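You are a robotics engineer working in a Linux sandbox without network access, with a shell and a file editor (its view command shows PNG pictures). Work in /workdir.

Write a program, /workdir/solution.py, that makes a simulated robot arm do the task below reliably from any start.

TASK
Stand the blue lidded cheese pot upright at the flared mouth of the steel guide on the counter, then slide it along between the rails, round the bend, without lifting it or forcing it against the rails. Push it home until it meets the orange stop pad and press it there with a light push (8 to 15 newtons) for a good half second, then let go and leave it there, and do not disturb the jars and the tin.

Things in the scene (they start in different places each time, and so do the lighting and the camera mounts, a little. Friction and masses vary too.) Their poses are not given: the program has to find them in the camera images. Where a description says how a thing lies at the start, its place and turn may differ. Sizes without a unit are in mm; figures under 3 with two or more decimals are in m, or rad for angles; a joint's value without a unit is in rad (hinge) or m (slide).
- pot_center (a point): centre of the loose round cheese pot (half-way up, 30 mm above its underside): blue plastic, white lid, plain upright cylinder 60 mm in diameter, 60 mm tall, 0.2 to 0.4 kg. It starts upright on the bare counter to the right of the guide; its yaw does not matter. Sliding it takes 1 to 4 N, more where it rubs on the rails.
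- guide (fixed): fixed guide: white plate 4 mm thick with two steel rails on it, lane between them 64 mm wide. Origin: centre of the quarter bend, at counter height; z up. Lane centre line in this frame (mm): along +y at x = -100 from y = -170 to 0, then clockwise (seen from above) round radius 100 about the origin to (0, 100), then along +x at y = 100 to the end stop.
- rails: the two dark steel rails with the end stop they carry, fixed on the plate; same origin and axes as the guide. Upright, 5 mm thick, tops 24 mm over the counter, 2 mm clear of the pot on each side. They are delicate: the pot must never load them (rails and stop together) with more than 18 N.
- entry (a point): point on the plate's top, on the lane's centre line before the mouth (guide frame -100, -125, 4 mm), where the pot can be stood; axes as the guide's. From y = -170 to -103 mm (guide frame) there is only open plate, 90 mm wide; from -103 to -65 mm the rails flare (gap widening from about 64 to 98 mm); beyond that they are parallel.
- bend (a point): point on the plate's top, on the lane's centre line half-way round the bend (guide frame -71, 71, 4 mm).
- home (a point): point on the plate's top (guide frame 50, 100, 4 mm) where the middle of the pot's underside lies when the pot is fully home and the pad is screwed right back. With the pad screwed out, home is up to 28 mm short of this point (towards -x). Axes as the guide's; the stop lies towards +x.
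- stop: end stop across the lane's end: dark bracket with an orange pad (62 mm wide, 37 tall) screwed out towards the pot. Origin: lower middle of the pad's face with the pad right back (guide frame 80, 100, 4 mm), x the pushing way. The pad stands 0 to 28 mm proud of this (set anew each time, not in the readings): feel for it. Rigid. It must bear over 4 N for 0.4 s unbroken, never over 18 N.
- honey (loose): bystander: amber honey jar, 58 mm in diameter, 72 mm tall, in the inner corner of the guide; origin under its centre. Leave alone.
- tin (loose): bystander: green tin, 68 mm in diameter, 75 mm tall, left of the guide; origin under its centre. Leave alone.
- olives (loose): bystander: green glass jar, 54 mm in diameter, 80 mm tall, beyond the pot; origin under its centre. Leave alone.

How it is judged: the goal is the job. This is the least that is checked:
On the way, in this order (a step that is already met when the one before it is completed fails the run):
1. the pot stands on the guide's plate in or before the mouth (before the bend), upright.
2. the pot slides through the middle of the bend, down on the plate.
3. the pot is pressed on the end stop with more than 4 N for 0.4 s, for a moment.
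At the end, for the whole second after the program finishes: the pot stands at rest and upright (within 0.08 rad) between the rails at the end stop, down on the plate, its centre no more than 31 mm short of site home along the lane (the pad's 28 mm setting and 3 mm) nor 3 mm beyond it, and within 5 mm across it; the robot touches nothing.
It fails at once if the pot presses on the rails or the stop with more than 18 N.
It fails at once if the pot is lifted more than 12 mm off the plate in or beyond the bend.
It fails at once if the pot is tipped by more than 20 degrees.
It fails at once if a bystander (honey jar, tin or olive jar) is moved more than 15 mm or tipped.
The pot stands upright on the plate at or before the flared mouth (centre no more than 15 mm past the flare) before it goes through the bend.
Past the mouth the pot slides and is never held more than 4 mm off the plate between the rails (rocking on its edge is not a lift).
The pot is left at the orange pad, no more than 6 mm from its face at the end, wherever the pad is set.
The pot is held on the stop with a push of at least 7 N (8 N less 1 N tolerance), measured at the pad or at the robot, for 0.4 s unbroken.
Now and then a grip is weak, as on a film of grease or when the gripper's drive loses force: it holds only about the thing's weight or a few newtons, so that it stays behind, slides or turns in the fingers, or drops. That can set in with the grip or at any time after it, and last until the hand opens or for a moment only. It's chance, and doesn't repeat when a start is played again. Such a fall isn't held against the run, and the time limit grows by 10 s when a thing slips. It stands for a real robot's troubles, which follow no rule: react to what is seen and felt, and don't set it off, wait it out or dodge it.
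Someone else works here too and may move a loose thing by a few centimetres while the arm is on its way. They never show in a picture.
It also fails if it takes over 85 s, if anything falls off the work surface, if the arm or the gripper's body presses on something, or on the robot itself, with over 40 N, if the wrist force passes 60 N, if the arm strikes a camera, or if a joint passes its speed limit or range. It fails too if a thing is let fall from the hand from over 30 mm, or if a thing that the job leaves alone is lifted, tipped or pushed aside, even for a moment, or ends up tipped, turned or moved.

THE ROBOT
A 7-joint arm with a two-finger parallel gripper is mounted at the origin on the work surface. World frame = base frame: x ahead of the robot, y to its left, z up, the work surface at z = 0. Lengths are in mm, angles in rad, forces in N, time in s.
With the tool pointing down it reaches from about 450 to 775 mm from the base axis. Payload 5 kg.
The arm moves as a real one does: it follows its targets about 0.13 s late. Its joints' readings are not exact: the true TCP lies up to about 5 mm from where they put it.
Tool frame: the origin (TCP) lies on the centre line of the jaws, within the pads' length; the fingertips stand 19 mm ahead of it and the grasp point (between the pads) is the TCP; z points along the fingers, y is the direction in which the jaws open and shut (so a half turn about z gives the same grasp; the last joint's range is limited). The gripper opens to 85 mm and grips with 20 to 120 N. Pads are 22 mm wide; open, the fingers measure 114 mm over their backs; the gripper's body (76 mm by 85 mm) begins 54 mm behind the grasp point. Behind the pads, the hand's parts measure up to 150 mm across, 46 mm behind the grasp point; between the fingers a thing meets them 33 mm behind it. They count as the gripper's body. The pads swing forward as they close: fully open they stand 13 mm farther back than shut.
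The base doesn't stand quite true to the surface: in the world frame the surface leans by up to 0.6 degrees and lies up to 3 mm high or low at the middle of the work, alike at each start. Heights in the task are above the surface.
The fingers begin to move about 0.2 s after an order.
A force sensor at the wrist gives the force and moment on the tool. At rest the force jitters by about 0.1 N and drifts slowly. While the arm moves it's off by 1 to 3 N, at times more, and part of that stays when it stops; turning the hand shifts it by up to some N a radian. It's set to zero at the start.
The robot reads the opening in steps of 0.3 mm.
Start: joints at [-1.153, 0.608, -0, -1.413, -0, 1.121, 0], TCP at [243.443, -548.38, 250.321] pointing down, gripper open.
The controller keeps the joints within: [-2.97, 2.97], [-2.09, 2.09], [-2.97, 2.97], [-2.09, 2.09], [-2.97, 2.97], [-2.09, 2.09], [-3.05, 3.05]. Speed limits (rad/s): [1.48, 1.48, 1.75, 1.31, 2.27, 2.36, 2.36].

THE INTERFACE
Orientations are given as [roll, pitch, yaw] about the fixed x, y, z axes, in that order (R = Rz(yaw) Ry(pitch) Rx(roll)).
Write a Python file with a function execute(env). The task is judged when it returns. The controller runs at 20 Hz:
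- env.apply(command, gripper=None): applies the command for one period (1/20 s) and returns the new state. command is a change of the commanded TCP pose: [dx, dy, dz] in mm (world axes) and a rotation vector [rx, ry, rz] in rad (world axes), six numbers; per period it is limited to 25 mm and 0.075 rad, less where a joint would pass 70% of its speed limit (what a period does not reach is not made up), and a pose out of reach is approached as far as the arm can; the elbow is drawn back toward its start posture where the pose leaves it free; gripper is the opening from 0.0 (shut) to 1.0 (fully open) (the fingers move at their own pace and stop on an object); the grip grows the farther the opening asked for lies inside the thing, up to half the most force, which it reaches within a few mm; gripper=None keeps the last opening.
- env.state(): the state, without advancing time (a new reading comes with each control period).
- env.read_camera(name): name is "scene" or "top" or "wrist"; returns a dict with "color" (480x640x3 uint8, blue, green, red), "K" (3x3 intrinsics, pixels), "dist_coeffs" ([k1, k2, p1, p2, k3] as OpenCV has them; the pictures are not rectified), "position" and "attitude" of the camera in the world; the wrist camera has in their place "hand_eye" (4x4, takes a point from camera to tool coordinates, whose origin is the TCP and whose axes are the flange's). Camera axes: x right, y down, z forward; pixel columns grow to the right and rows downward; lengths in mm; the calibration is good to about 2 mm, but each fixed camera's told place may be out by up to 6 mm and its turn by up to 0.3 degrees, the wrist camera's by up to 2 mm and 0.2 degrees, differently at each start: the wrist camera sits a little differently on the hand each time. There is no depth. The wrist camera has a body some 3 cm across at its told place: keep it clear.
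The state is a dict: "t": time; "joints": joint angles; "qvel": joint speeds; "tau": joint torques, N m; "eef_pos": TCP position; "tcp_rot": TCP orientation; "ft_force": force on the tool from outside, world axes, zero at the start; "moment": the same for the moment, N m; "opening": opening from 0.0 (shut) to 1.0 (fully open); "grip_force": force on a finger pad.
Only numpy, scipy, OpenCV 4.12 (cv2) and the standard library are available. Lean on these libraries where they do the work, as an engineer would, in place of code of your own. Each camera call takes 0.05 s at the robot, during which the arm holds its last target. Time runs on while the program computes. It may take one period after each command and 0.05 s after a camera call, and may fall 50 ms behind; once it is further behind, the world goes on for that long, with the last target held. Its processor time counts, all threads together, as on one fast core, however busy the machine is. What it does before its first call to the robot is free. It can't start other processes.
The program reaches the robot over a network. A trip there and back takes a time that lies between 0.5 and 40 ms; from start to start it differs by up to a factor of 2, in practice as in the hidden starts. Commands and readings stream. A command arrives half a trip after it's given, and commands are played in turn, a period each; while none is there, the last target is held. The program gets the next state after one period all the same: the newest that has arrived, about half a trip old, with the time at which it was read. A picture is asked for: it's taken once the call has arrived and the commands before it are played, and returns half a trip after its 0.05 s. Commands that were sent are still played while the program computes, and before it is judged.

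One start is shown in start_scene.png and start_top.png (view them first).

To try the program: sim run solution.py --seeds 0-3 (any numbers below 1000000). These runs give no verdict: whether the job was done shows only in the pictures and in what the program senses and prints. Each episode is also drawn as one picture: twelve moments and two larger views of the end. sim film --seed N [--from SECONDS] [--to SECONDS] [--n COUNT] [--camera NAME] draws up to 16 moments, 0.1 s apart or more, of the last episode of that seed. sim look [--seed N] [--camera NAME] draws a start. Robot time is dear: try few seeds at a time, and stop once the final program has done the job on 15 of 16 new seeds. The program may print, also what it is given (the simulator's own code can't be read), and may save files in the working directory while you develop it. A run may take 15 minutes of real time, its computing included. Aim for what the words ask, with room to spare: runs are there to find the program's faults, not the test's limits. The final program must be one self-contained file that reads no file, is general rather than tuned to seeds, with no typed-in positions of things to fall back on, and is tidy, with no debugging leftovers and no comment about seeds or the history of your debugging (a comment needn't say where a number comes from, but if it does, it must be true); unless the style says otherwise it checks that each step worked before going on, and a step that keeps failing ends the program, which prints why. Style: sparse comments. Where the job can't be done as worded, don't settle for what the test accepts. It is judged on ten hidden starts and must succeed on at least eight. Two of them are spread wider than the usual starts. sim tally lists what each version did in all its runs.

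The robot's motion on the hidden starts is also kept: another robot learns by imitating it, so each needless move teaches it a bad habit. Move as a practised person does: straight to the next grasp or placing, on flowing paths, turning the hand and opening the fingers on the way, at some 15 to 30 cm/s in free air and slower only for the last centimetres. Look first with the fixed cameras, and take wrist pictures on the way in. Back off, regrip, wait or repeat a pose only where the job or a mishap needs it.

View /workdir/start_scene.png

View /workdir/start_top.png

```bash
cd /workdir; ls -la; sim --help; sim run --help; sim look --help; sim film --help; nproc; python3 -c "import cv2,scipy,sys;print(sys.version,cv2.__version__,scipy.__version__)"
```

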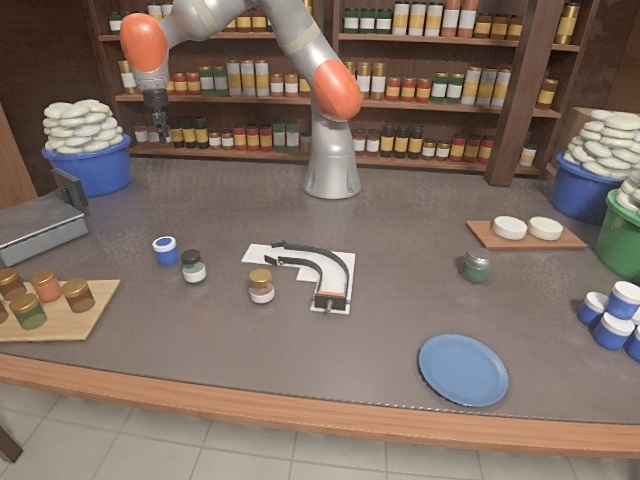

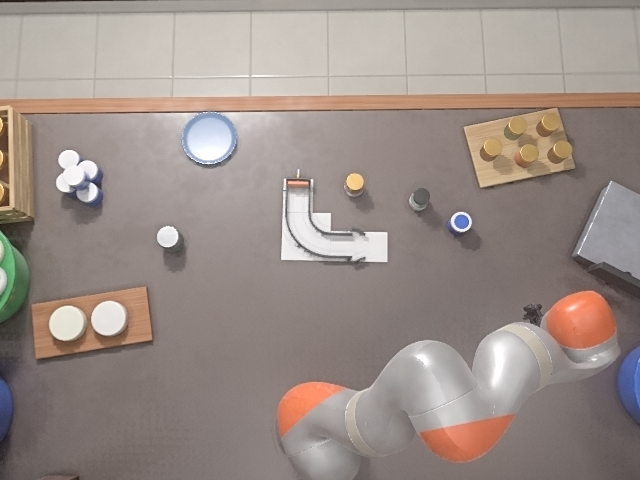

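```text
total 780
drwxr-xr-x  3 agent agent   4096 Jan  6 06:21 .
drwxr-xr-x 23 root  root    4096 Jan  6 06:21 ..
drwxr-xr-x  2 agent agent   4096 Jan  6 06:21 pics
-rw-r--r--  1 agent agent 422864 Jan  1  1970 start_scene.png
-rw-r--r--  1 agent agent 358656 Jan  1  1970 start_top.png
usage: sim [-h] {run,look,film,tally} ...

positional arguments:
  {run,look,film,tally}

options:
  -h, --help            show this help message and exit
usage: sim run [-h] [--seeds SEEDS] [--film] program

positional arguments:
  program

options:
  -h, --help     show this help message and exit
  --seeds SEEDS
  --film
usage: sim look [-h] [--seed SEED] [--camera CAMERA]

options:
  -h, --help       show this help message and exit
  --seed SEED
  --camera CAMERA
usage: sim film [-h] [--seed SEED] [--from START] [--to STOP] [--n N]
                [--camera CAMERA]

options:
  -h, --help       show this help message and exit
  --seed SEED
  --from START
  --to STOP
  --n N
  --camera CAMERA
4
3.13.15 (main, Aug  5 2026, 12:25:43) [GCC 15.3.0] 4.12.0 1.16.1
```

```bash
cd /workdir; mkdir -p d; cat > probe.py <<'E'
import numpy as np, pickle, time, os
def execute(env):
    s=env.state()
    d={n:env.read_camera(n) for n in ("scene","top","wrist")}
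    d['s']=s
    k=len([f for f in os.listdir('/workdir/d') if f.startswith('p')])
    pickle.dump(d,open(f'/workdir/d/p{k}.pkl','wb'))
    if k==0:
        print(s)
        for n in ("scene","top","wrist"):
            print(n,{a:b for a,b in d[n].items() if a!='color'})
E
sim run probe.py --seeds 0; ls d pics
```

```text
seed 0: ran (1.52 s)
  peaks (forces smoothed over 0.04 s; joint_speed as a share of its limit): {'wrist_N': 0.03, 'joint_speed': 0.0}
  printed:
    {'t': 0.0, 'joints': array([-1.15300537e+00,  6.07797262e-01,  1.01424708e-05, -1.41319763e+00,
           -1.73598046e-07,  1.12058703e+00,  1.00334598e-05]), 'qvel': array([-0.00382405, -0.00185815, -0.00318418, -0.00068227,  0.00230619,
            0.00568158,  0.00053938]), 'tau': array([-4.91752836e-01, -5.84781482e+01, -7.77290920e-01,  2.37379343e+01,
           -6.62161139e-01,  3.02388119e-02,  6.16251180e-03]), 'eef_pos': array([ 243.44760852, -548.38358829,  250.3235909 ]), 'tcp_rot': array([-3.14158702e+00, -1.07320430e-05, -1.15300700e+00]), 'ft_force': array([0., 0., 0.]), 'moment': array([-0.00263328, -0.0017033 , -0.00396087]), 'grip_force': 0.0, 'opening': 1.001592505854801}
    scene {'K': array([[343.82433249,   0.        , 318.1633265 ],
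           [  0.        , 343.82433249, 240.45485993],
           [  0.        ,   0.        ,   1.        ]]), 'dist_coeffs': array([-0.06364668,  0.        ,  0.        ,  0.        ,  0.        ]), 'position': array([1318.07271389,   58.22831795,  604.67420014]), 'attitude': array([-2.18293527, -0.00491609,  1.63091167])}
    top {'K': array([[658.13426895,   0.        , 314.62493008],
           [  0.        , 658.13426895, 235.42500303],
           [  0.        ,   0.        ,   1.        ]]), 'dist_coeffs': array([-0.00713619,  0.        ,  0.        ,  0.        ,  0.        ]), 'position': array([ 132.0612852 ,   19.91629039, 1912.97423456]), 'attitude': array([-2.93139023, -0.00565844, -1.55260541])}
    wrist {'K': array([[528.4843175 ,   0.        , 320.86641243],
           [  0.        , 528.4843175 , 239.66258047],
           [  0.        ,   0.        ,   1.        ]]), 'dist_coeffs': array([-0.14375178,  0.        ,  0.        ,  0.        ,  0.        ]), 'hand_eye': array([[ 1.60557156e-03, -9.59092966e-01, -2.83086743e-01,
             7.21910233e+01],
           [ 9.99998707e-01,  1.56531869e-03,  3.68379445e-04,
            -1.74419771e+01],
           [ 8.98108359e-05, -2.83086969e-01,  9.59094239e-01,
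            -1.22690346e+02],
           [ 0.00000000e+00,  0.00000000e+00,  0.00000000e+00,
             1.00000000e+00]])}
1 run
d:
p0.pkl

pics:
```

```bash
cd /workdir; sim run probe.py --seeds 1-11 | grep -v peaks; ls d pics; cat > v.py <<'E'
import pickle,cv2,numpy as np,glob
ims=[];ims2=[]
for k in range(12):
    d=pickle.load(open(f'd/p{k}.pkl','rb'))
    ims.append(cv2.resize(d['top']['color'][110:330,200:540],None,fx=1.5,fy=1.5,interpolation=cv2.INTER_CUBIC))
    ims2.append(cv2.resize(d['scene']['color'][170:390,90:430],None,fx=1.5,fy=1.5,interpolation=cv2.INTER_CUBIC))
    print(k,d['top']['position'].round(),d['scene']['position'].round(),d['top']['K'][0,0],d['wrist']['hand_eye'][:3,3].round())
for n,I in(('t',ims),('s',ims2)):
    cv2.imwrite(f'{n}.png',np.vstack([np.hstack(I[i:i+3]) for i in range(0,12,3)]))
cv2.imwrite('w.png',d['wrist']['color'])
E
python3 v.py
```

```text
seed 1: ran (1.51 s)
seed 2: ran (1.52 s)
seed 3: ran (1.55 s)
seed 4: ran (1.53 s)
seed 5: ran (1.52 s)
seed 6: ran (1.51 s)
seed 7: ran (1.56 s)
seed 8: ran (1.51 s)
seed 9: ran (1.51 s)
seed 10: ran (1.54 s)
seed 11: ran (1.52 s)
11 run
d:
p0.pkl
p1.pkl
p10.pkl
p11.pkl
p2.pkl
p3.pkl
p4.pkl
p5.pkl
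p6.pkl
p7.pkl
p8.pkl
p9.pkl

pics:
0 [ 132.   20. 1913.] [1318.   58.  605.] 658.1342689540037 [  72.  -17. -123.]
1 [ 129.   12. 1896.] [1291.   84.  599.] 658.1342689540037 [  72.  -17. -123.]
2 [ 148.   11. 1919.] [1331.   75.  594.] 658.1342689540037 [  72.  -17. -123.]
3 [ 158.    8. 1929.] [1308.   84.  600.] 658.1342689540037 [  72.  -17. -123.]
4 [ 132.   41. 1895.] [1302.   79.  605.] 658.1342689540037 [  72.  -17. -123.]
5 [ 135.   20. 1926.] [1330.   79.  601.] 658.1342689540037 [  72.  -17. -123.]
6 [ 127.   25. 1893.] [1320.   86.  610.] 658.1342689540037 [  72.  -17. -123.]
7 [ 116.   20. 1903.] [1293.   65.  580.] 658.1342689540037 [  72.  -17. -123.]
8 [ 131.   34. 1929.] [1318.   97.  599.] 658.1342689540037 [  72.  -17. -123.]
9 [ 146.   15. 1912.] [1289.   78.  608.] 658.1342689540037 [  72.  -17. -123.]
10 [ 128.   13. 1916.] [1329.   71.  582.] 658.1342689540037 [  72.  -17. -123.]
11 [ 143.   21. 1929.] [1300.   73.  612.] 658.1342689540037 [  72.  -17. -123.]
```

View /workdir/t.png

View /workdir/s.png

View /workdir/w.png

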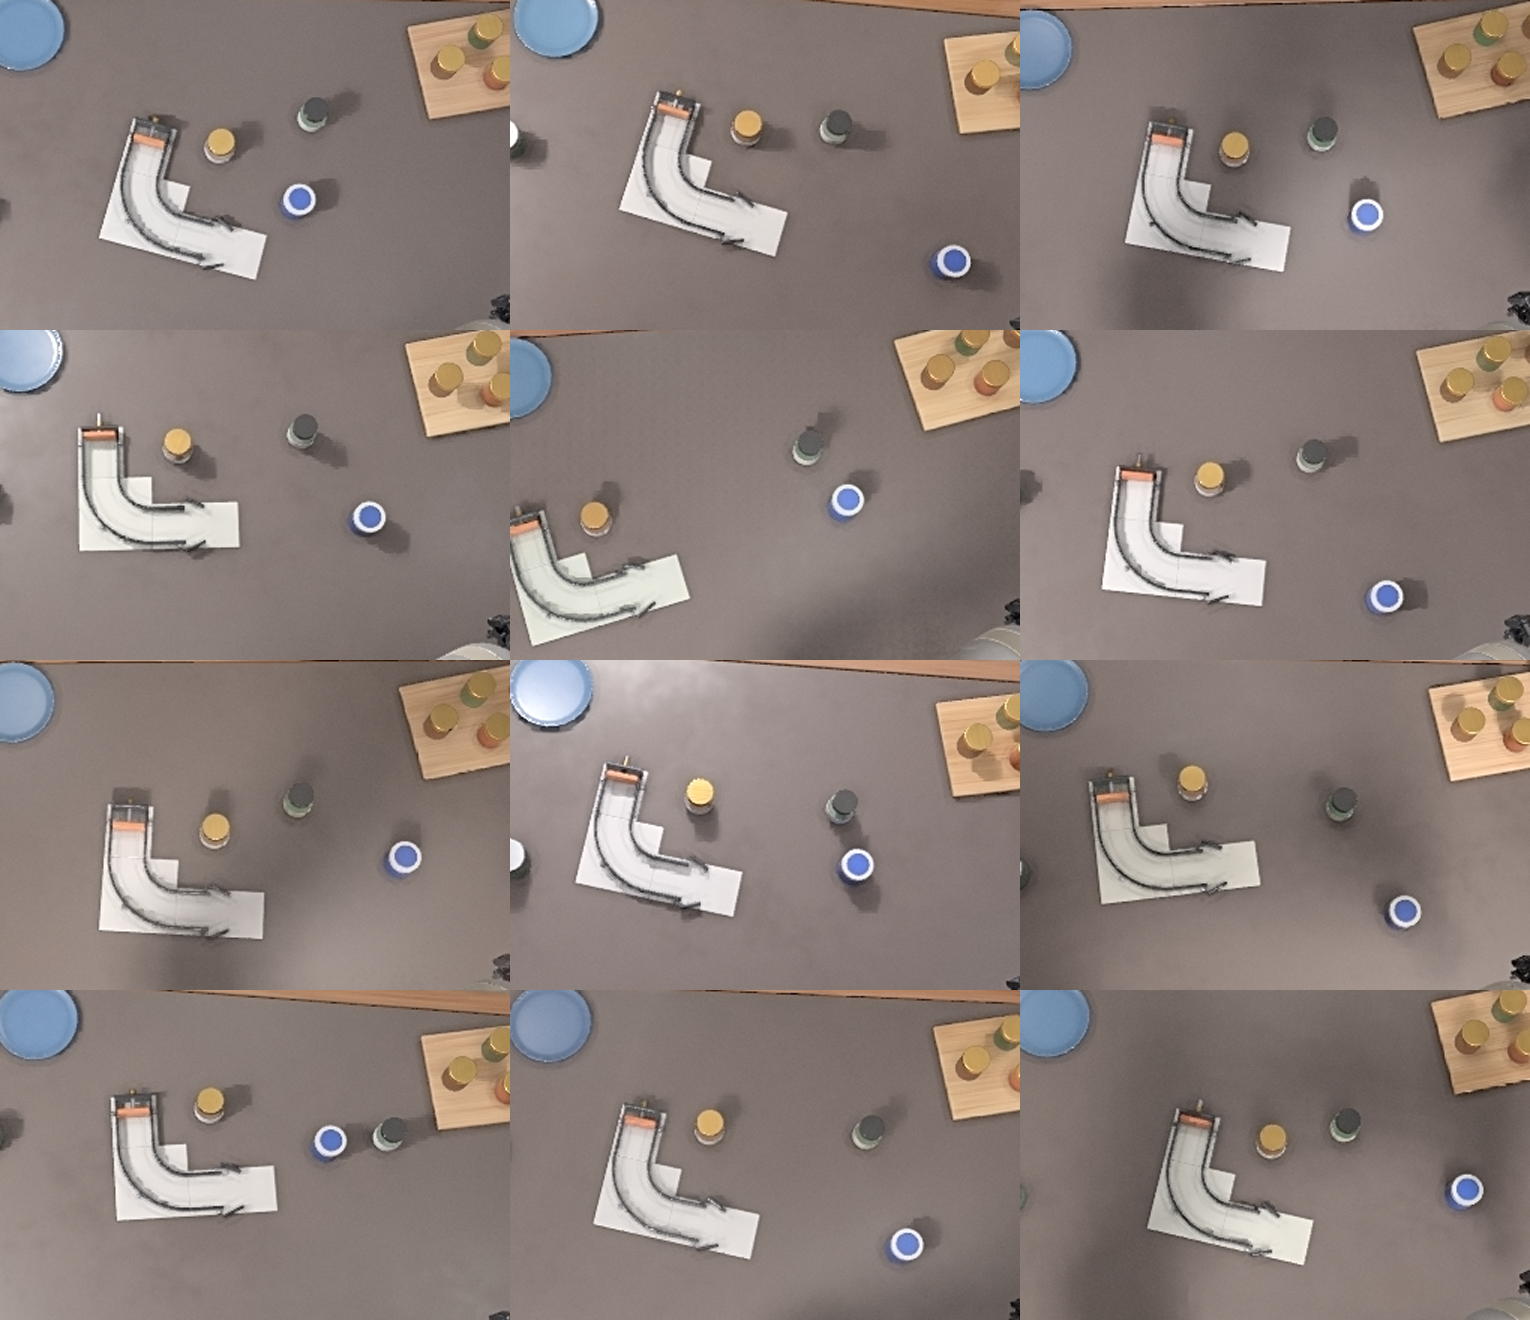

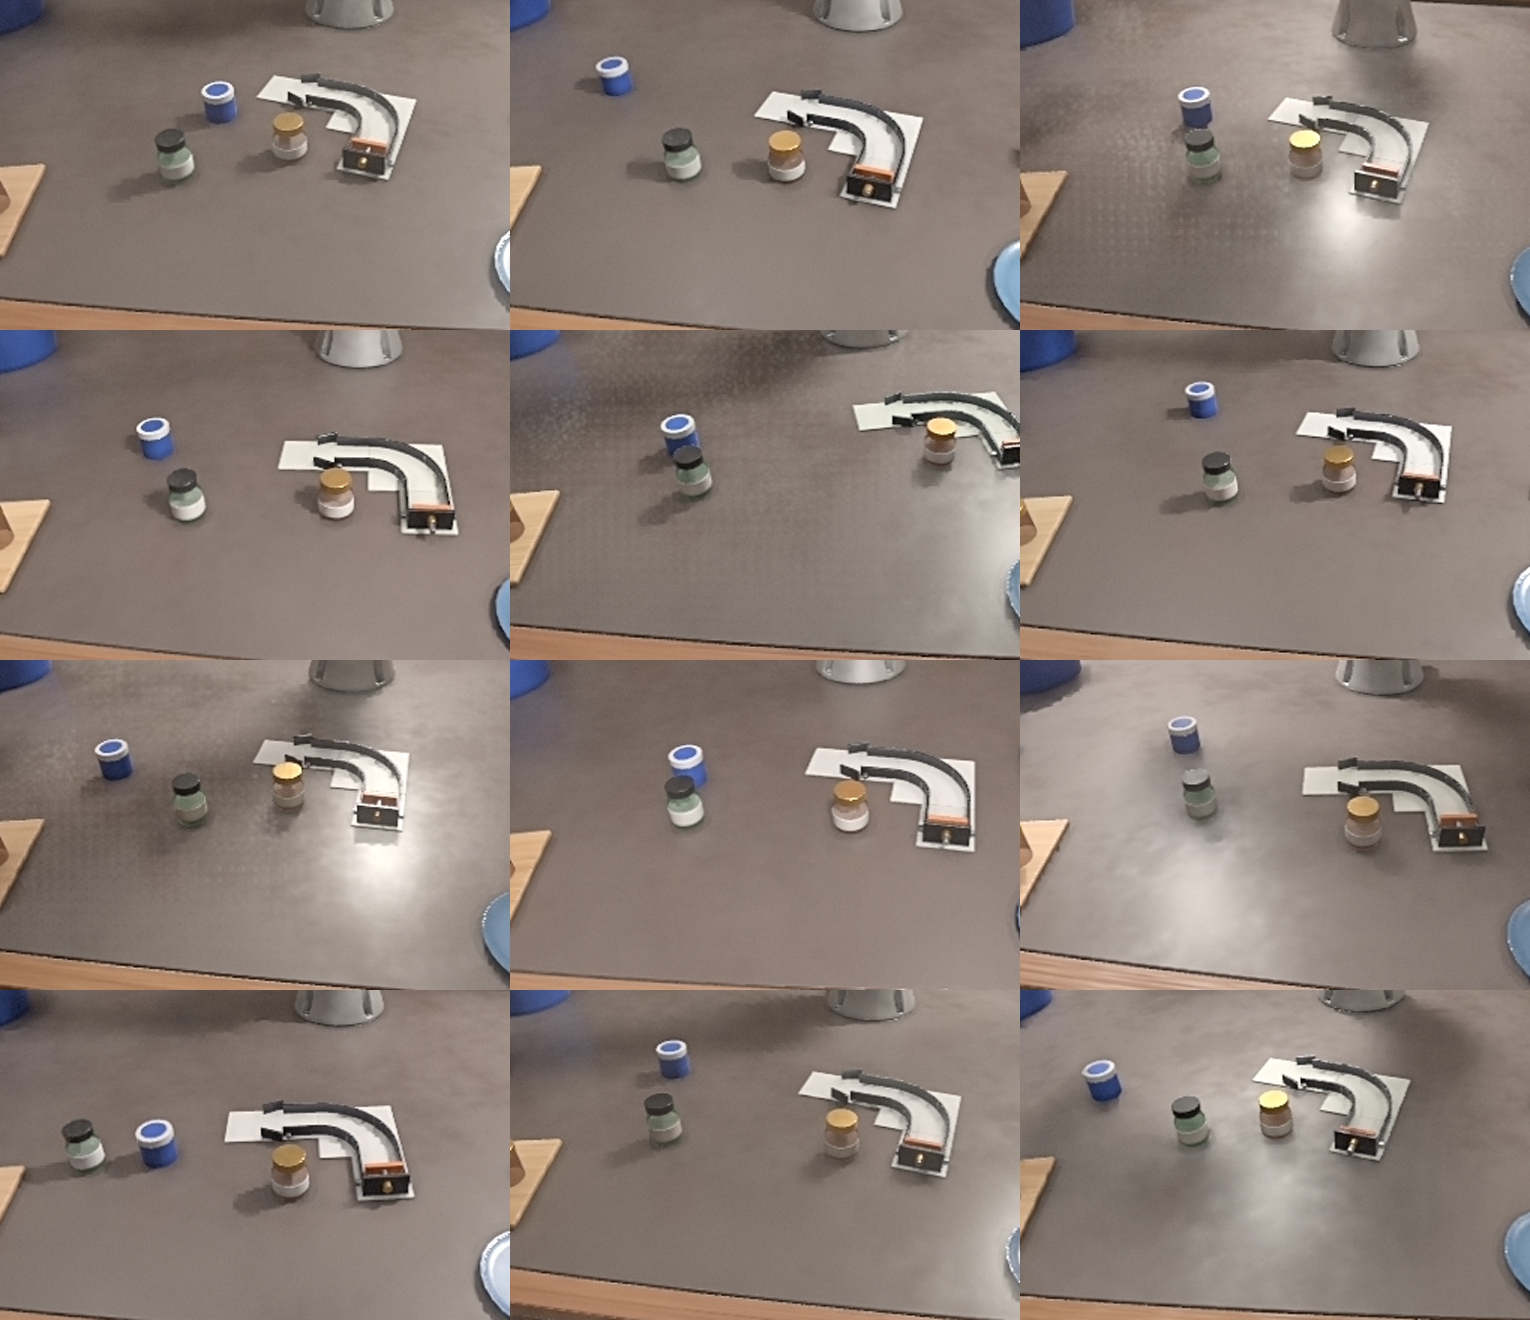

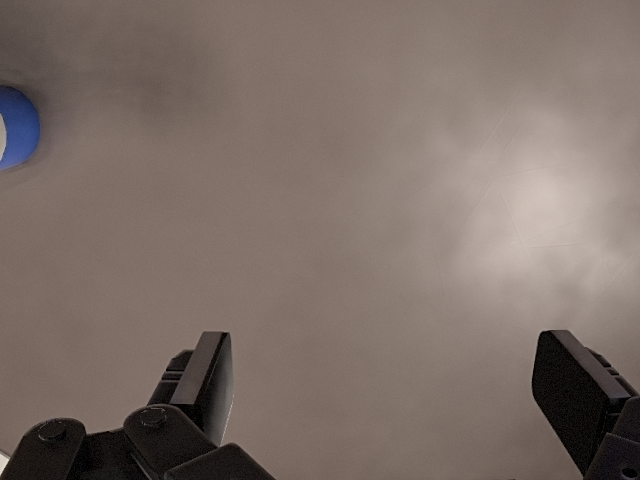

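```bash
cd /workdir; cat > vis0.py <<'E'
import pickle,cv2,numpy as np,time
from scipy.spatial.transform import Rotation as Rot
def rect(c,z,x0,x1,y0,y1,res):
    R=Rot.from_euler('xyz',c['attitude']).as_matrix()
    X,Y=np.meshgrid(np.arange(x0,x1,res),np.arange(y0,y1,res),indexing='ij')
    P=(np.stack([X,Y,np.full(X.shape,z)],-1)-c['position'])@R
    u=P[...,:2]/P[...,2:]; u=u*(1+c['dist_coeffs'][0]*(u**2).sum(-1,keepdims=True))
    u=(u*c['K'][0,0]+c['K'][:2,2]).astype(np.float32)
    return cv2.remap(c['color'],u,None,cv2.INTER_CUBIC)
if __name__=='__main__':
    d=pickle.load(open('d/p3.pkl','rb'))
    a=rect(d['top'],4,380,800,-450,200,.5);b=rect(d['scene'],4,380,800,-450,200,.5)
    cv2.imwrite('a.png',np.vstack([a,b]))
E
python3 vis0.py
```

View /workdir/a.png

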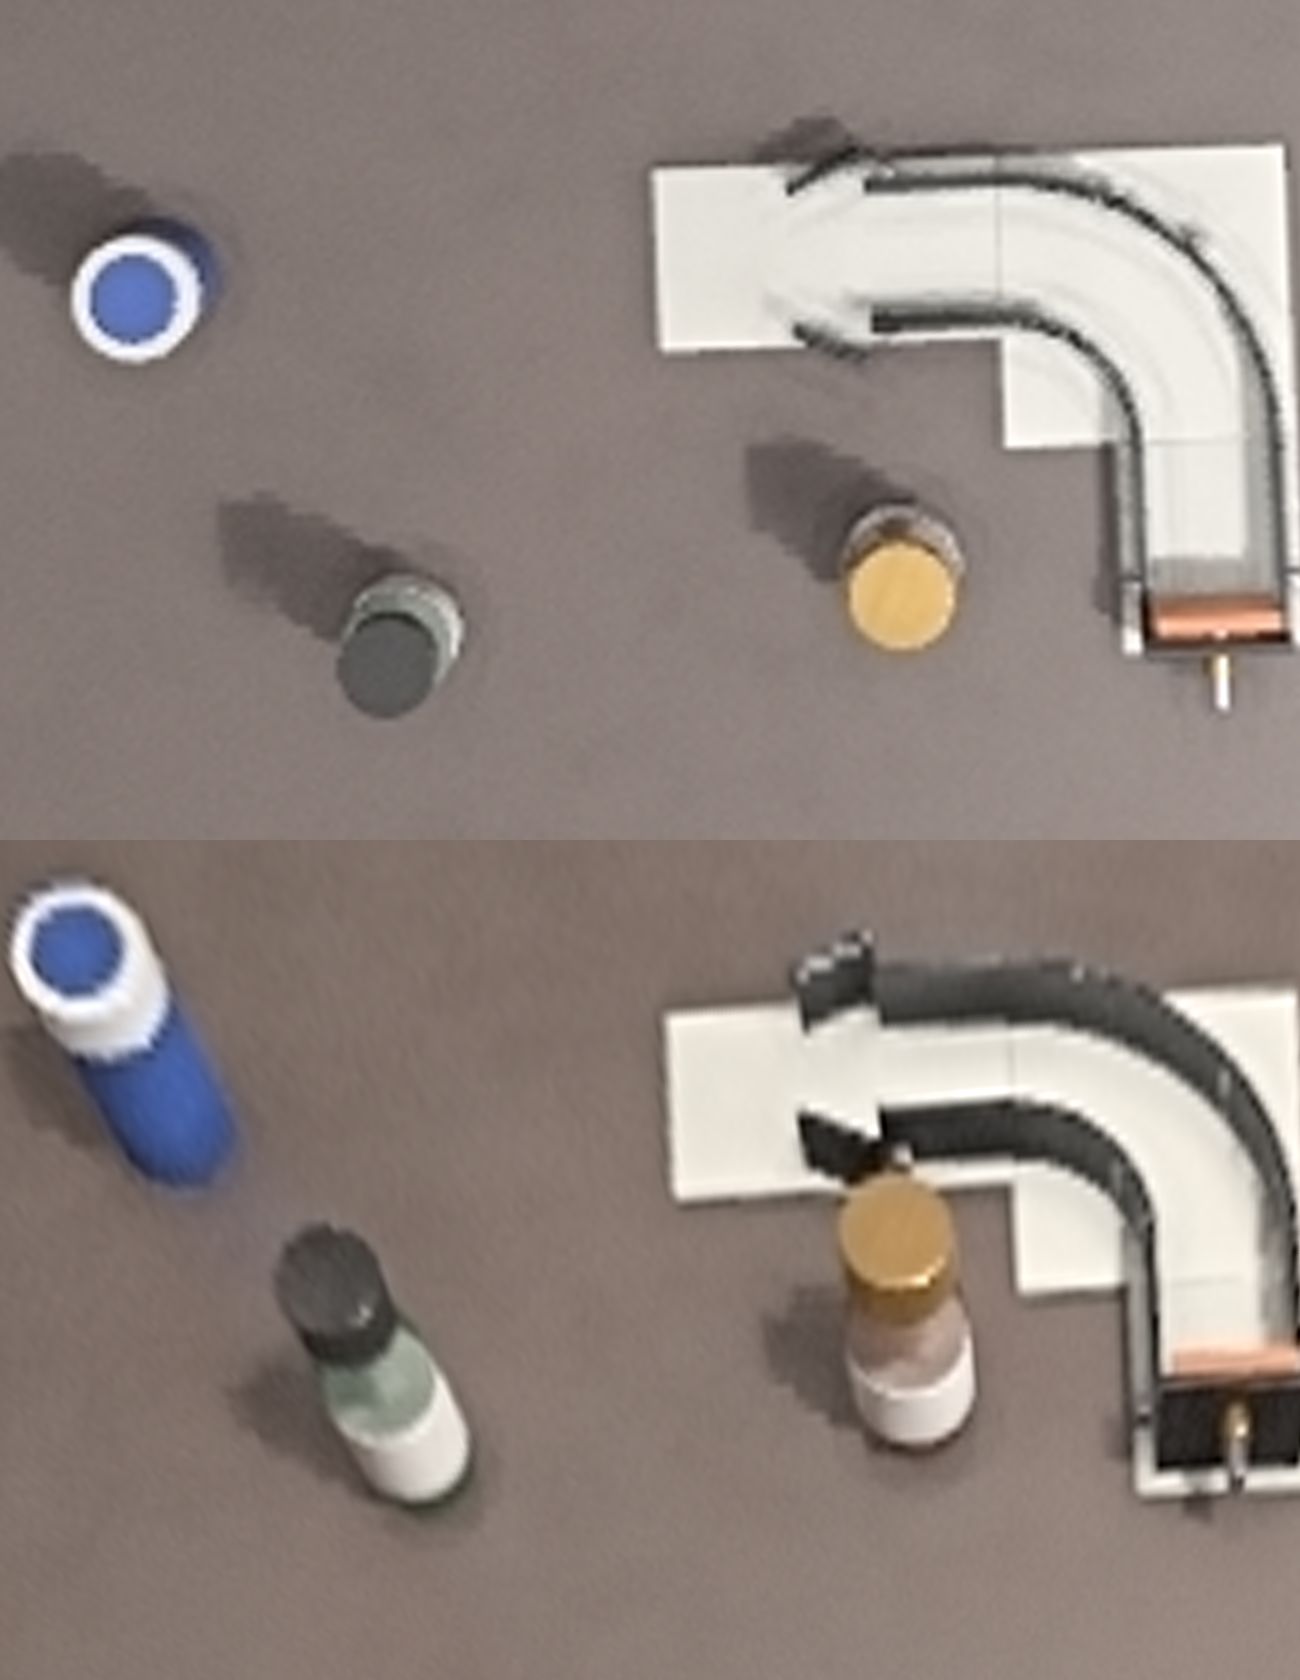

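```bash
cd /workdir; cat > per.py <<'E'
import cv2
import numpy as np
from scipy.optimize import least_squares
from scipy.spatial.transform import Rotation as Rot
cv2.setNumThreads(1)
PLATE = np.array([(-145,-170),(-55,-170),(-55,0),(0,0),(0,55),(105,55),(105,145),(-145,145)],float)
def rot2(a): return np.array([[np.cos(a),-np.sin(a)],[np.sin(a),np.cos(a)]])
ARC=50*np.pi
def lane(s):
    s=np.asarray(s,float); a=np.clip(s,0,ARC)/100
    t=np.stack([np.sin(a),np.cos(a)],-1)
    p=100*np.stack([-np.cos(a),np.sin(a)],-1)+t*(s-100*a)[...,None]
    return p,t
class View:
    def __init__(s,c,pos=None,R=None):
        s.img=c['color'];s.K=c['K'];s.dist=c['dist_coeffs']
        if 'hand_eye' in c:
            s.R=R@c['hand_eye'][:3,:3]; s.pos=pos+R@c['hand_eye'][:3,3]
        else:
            s.R=Rot.from_euler('xyz',c['attitude']).as_matrix(); s.pos=c['position']
    def project(s,P):
        q=(P-s.pos)@s.R; u=q[...,:2]/q[...,2:]
        r2=np.minimum((u**2).sum(-1,keepdims=True),1.5)
        return u*(1+s.dist[0]*r2)*s.K[0,0]+s.K[:2,2]
    def plan(s,z,lo,hi,res):
        X,Y=np.meshgrid(np.arange(lo[0],hi[0],res),np.arange(lo[1],hi[1],res))
        return cv2.remap(s.img,s.project(np.stack([X,Y,np.full(X.shape,z)],-1)).astype(np.float32),None,cv2.INTER_LINEAR)
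def find_guide(v):
    lo,hi,res=np.array([200,-450]),np.array([950,550]),5.
    g=v.plan(8,lo,hi,res).min(-1).astype(np.float32)
    base=np.zeros((440,440),np.float32)
    cv2.fillPoly(base,[np.int32(PLATE+220)],1.)
    p,t=lane(np.linspace(-100,ARC+100,40))
    for k in(-34.5,34.5): cv2.polylines(base,[np.int32(p+k*t[:,::-1]*[1,-1]+220)],False,-.3,7)
    base=cv2.resize(base,(88,88),interpolation=cv2.INTER_AREA)
    best=(-1,)
    for a in np.arange(-45,46,3.):
        T=cv2.warpAffine(base,cv2.getRotationMatrix2D((43.5,43.5),-a,1),(88,88))
        _,m,_,l=cv2.minMaxLoc(cv2.matchTemplate(g,T,cv2.TM_CCOEFF_NORMED))
        if m>best[0]: best=(m,*(lo+(np.array(l)+43.5)*res),np.radians(a))
    return best
def find_pot(v):
    lo,hi,res=np.array([250,-700]),np.array([900,150]),2.5
    im=v.plan(60,lo,hi,res).astype(np.float32)
    blue=(im[...,0]-im[...,2])/(im[...,0]+10)
    r=np.hypot(*np.mgrid[-13:14,-13:14])*res
    def mean(a,r0,r1):
        k=((r>=r0)&(r<r1)).astype(np.float32); return cv2.filter2D(a,-1,k/k.sum())
    w=im.min(-1)
    sc=(mean(blue,0,19)-mean(blue,23,29))*np.maximum(0,1-mean(w,0,19)/(mean(w,23,29)+1))
    _,m,_,l=cv2.minMaxLoc(sc)
    return m,lo+np.array(l)*res
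if __name__=='__main__':
    import pickle,time
    for k in range(12):
        d=pickle.load(open(f'd/p{k}.pkl','rb'));t=time.time()
        print(k,np.round(find_guide(View(d['top'])),2),find_pot(View(d['top'])),find_pot(View(d['scene'])),round(time.time()-t,3))
E
python3 per.py
cat > exp1.py <<'E'
exec(open('/workdir/per.py').read().split("if __name__")[0])
import pickle
def execute(env):
    L=[];I=[]
    top=View(env.read_camera('top'));g=np.array(find_guide(top)[1:]);pot=find_pot(top)[1]
    s=env.state();c=np.r_[s['eef_pos'],s['tcp_rot'][2]]
    def step(n,grip=None):
        nonlocal c
        s=env.apply([*(n-c)[:3],0,0,(n-c)[3]],grip);c=n.copy();L.append((c,s));return s
    def shot():
        a=env.state();im=env.read_camera('wrist');I.append((im,a,env.state(),len(L)))
    def go(p,T,every=0,grip=None):
        a=c.copy();n=int(T*20)
        for i in range(1,n+1):
            u=i/n;step(a+(np.array(p)-a)*(u*u*(3-2*u)),grip)
            if every and i%every==0:shot()
    go([*pot,130,g[2]],2,8);go(c,.5);shot()
    go([*pot,46,g[2]],1,5);go(c,.4);shot()
    go(c,1.2,grip=0.5);shot()
    go([*pot,75,g[2]],.6);go(c,.5);shot()
    e=g[:2]+rot2(g[2])@[-100,-140]
    go([*e,75,g[2]],2,5);go(c,.6);shot()
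    f0=env.state()['ft_force'][2]
    go([*e,60,g[2]],.5)
    for i in range(100):
        s=step(c-[0,0,.25,0])
        if s['ft_force'][2]-f0>12:break
    go(c,.8);shot()
    go(c+[0,0,1,0],.2);go(c,.5)
    go(c+[0,-15,0,0],1.);go(c,.5)
    go(c+[0,0,32,0],.6);go(c,.5);shot()
    for s_ in np.linspace(-125,ARC+10,7):
        go([*(g[:2]+rot2(g[2])@lane(s_)[0]),c[2],g[2]],.7);go(c,.4);shot()
    pickle.dump((L,I,g,pot),open('/workdir/d/e1.pkl','wb'))
E
sim run exp1.py --seeds 3
```

```text
0 [ 8.300e-01  5.475e+02 -1.750e+01 -2.600e-01] (0.21963632106781006, array([ 512.5, -227.5])) (0.34930676221847534, array([ 897.5, -675. ])) 0.324
1 [ 8.600e-01  5.975e+02 -7.500e+00 -2.100e-01] (0.2573358118534088, array([ 432.5, -477.5])) (0.46648547053337097, array([ 825., -700.])) 0.268
2 [ 8.000e-01  5.675e+02 -2.750e+01 -2.100e-01] (0.18192148208618164, array([ 487.5, -325. ])) (0.4360589385032654, array([ 897.5, -677.5])) 0.253
3 [8.300e-01 6.025e+02 5.250e+01 5.000e-02] (0.22175414860248566, array([ 520. , -372.5])) (0.5263573527336121, array([ 882.5, -700. ])) 0.273
4 [8.500e-01 4.925e+02 2.075e+02 2.100e-01] (0.17915506660938263, array([ 547.5, -305. ])) (0.5154135227203369, array([ 897.5, -687.5])) 0.258
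5 [ 8.600e-01  5.225e+02  2.250e+01 -1.000e-01] (0.22893103957176208, array([ 372.5, -362.5])) (0.8247141242027283, array([ 897.5, -700. ])) 0.264
6 [ 8.100e-01  5.375e+02 -2.500e+00 -5.000e-02] (0.1805863231420517, array([ 530. , -437.5])) (0.4918370842933655, array([ 897.5, -682.5])) 0.262
7 [ 7.900e-01  5.875e+02  7.750e+01 -1.000e-01] (0.23313122987747192, array([ 532.5, -302.5])) (0.42325839400291443, array([ 842.5, -700. ])) 0.267
8 [8.000e-01 5.875e+02 7.250e+01 1.600e-01] (0.22301454842090607, array([ 417.5, -392.5])) (0.7124793529510498, array([ 897.5, -700. ])) 0.253
9 [8.600e-01 6.325e+02 7.500e+00 1.600e-01] (0.22063887119293213, array([ 647.5, -270. ])) (0.4698010981082916, array([ 897.5, -622.5])) 0.267
10 [ 8.700e-01  5.625e+02  5.250e+01 -1.600e-01] (0.18398001790046692, array([ 422.5, -385. ])) (0.48521947860717773, array([ 877.5, -700. ])) 0.251
11 [ 8.200e-01  5.225e+02 -4.750e+01 -2.100e-01] (0.2503036856651306, array([ 480. , -492.5])) (0.3650909960269928, array([ 850., -700.])) 0.253
seed 3: stopped at 4.06 s: the force at the wrist passed 60 N (4.06 s)
  peaks (forces smoothed over 0.04 s; joint_speed as a share of its limit): {'wrist_N': 73.47, 'joint_speed': 0.2}; upsets: ['pot was moved 25 mm at 1.1 s']
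seed 3 drawn, picture: /workdir/pics/film_13_3.png
1 run
```

View /workdir/pics/film_13_3.png

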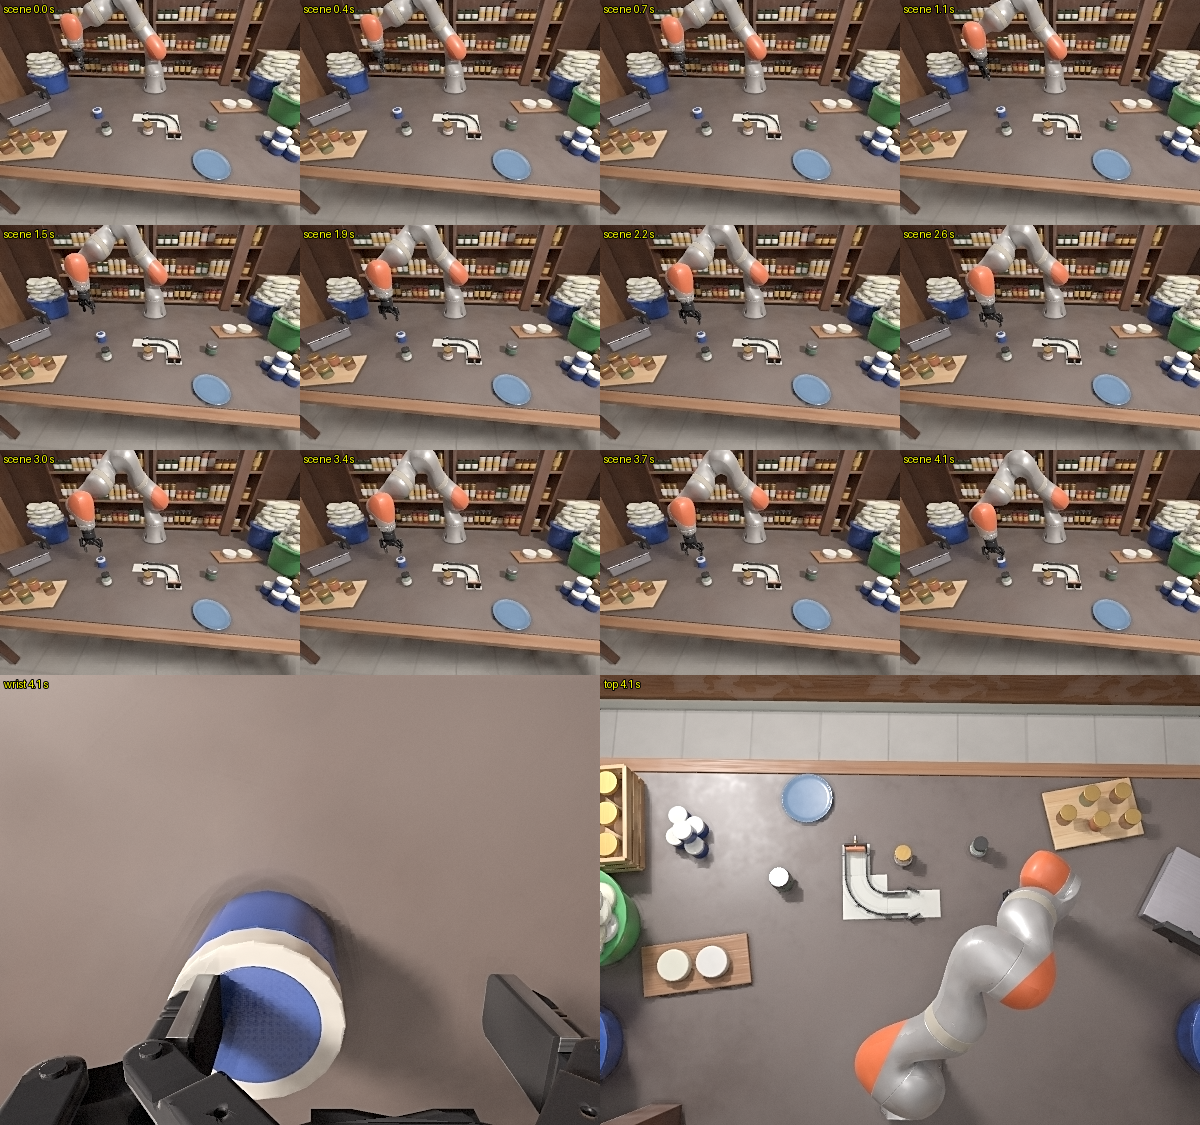

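```bash
cd /workdir; sed -i 's/^def find_pot(v):/def find_pot(v,lo=(250,-700),hi=(900,150),res=2.5):/; s/    lo,hi,res=np.array(\[250,-700\]),np.array(\[900,150\]),2.5/    lo=np.array(lo);n=int(32\/res)/; s/np.mgrid\[-13:14,-13:14\]/np.mgrid[-n:n+1,-n:n+1]/' per.py
python3 - <<'E'
s=open('exp1.py').read()
s=s.replace("go(c,.5);shot()\n    go([*pot,46","""go(c,.5);shot()
    im,_,st,_=I[-1];m,pot=find_pot(View(im,st['eef_pos'],Rot.from_euler('xyz',st['tcp_rot']).as_matrix()),pot-70,pot+70,1.);print(m,pot)
    go([*pot,110,g[2]],.6)
    go([*pot,46""")
s=s.replace("len(L)))\n","len(L)));pickle.dump((L,I,g,pot),open('/workdir/d/e1.pkl','wb')) if len(I) in (11,19) else 0\n")
open('exp1.py','w').write(s)
E
sim run exp1.py --seeds 3
```

```text
seed 3: ran (27.99 s)
  peaks (forces smoothed over 0.04 s; joint_speed as a share of its limit): {'wrist_N': 39.61, 'joint_speed': 0.27}; upsets: ['pot was moved 25 mm at 1.1 s']
  printed:
    0.21681837737560272 [ 507.  -341.5]
seed 3 drawn, picture: /workdir/pics/film_14_3.png
1 run
```

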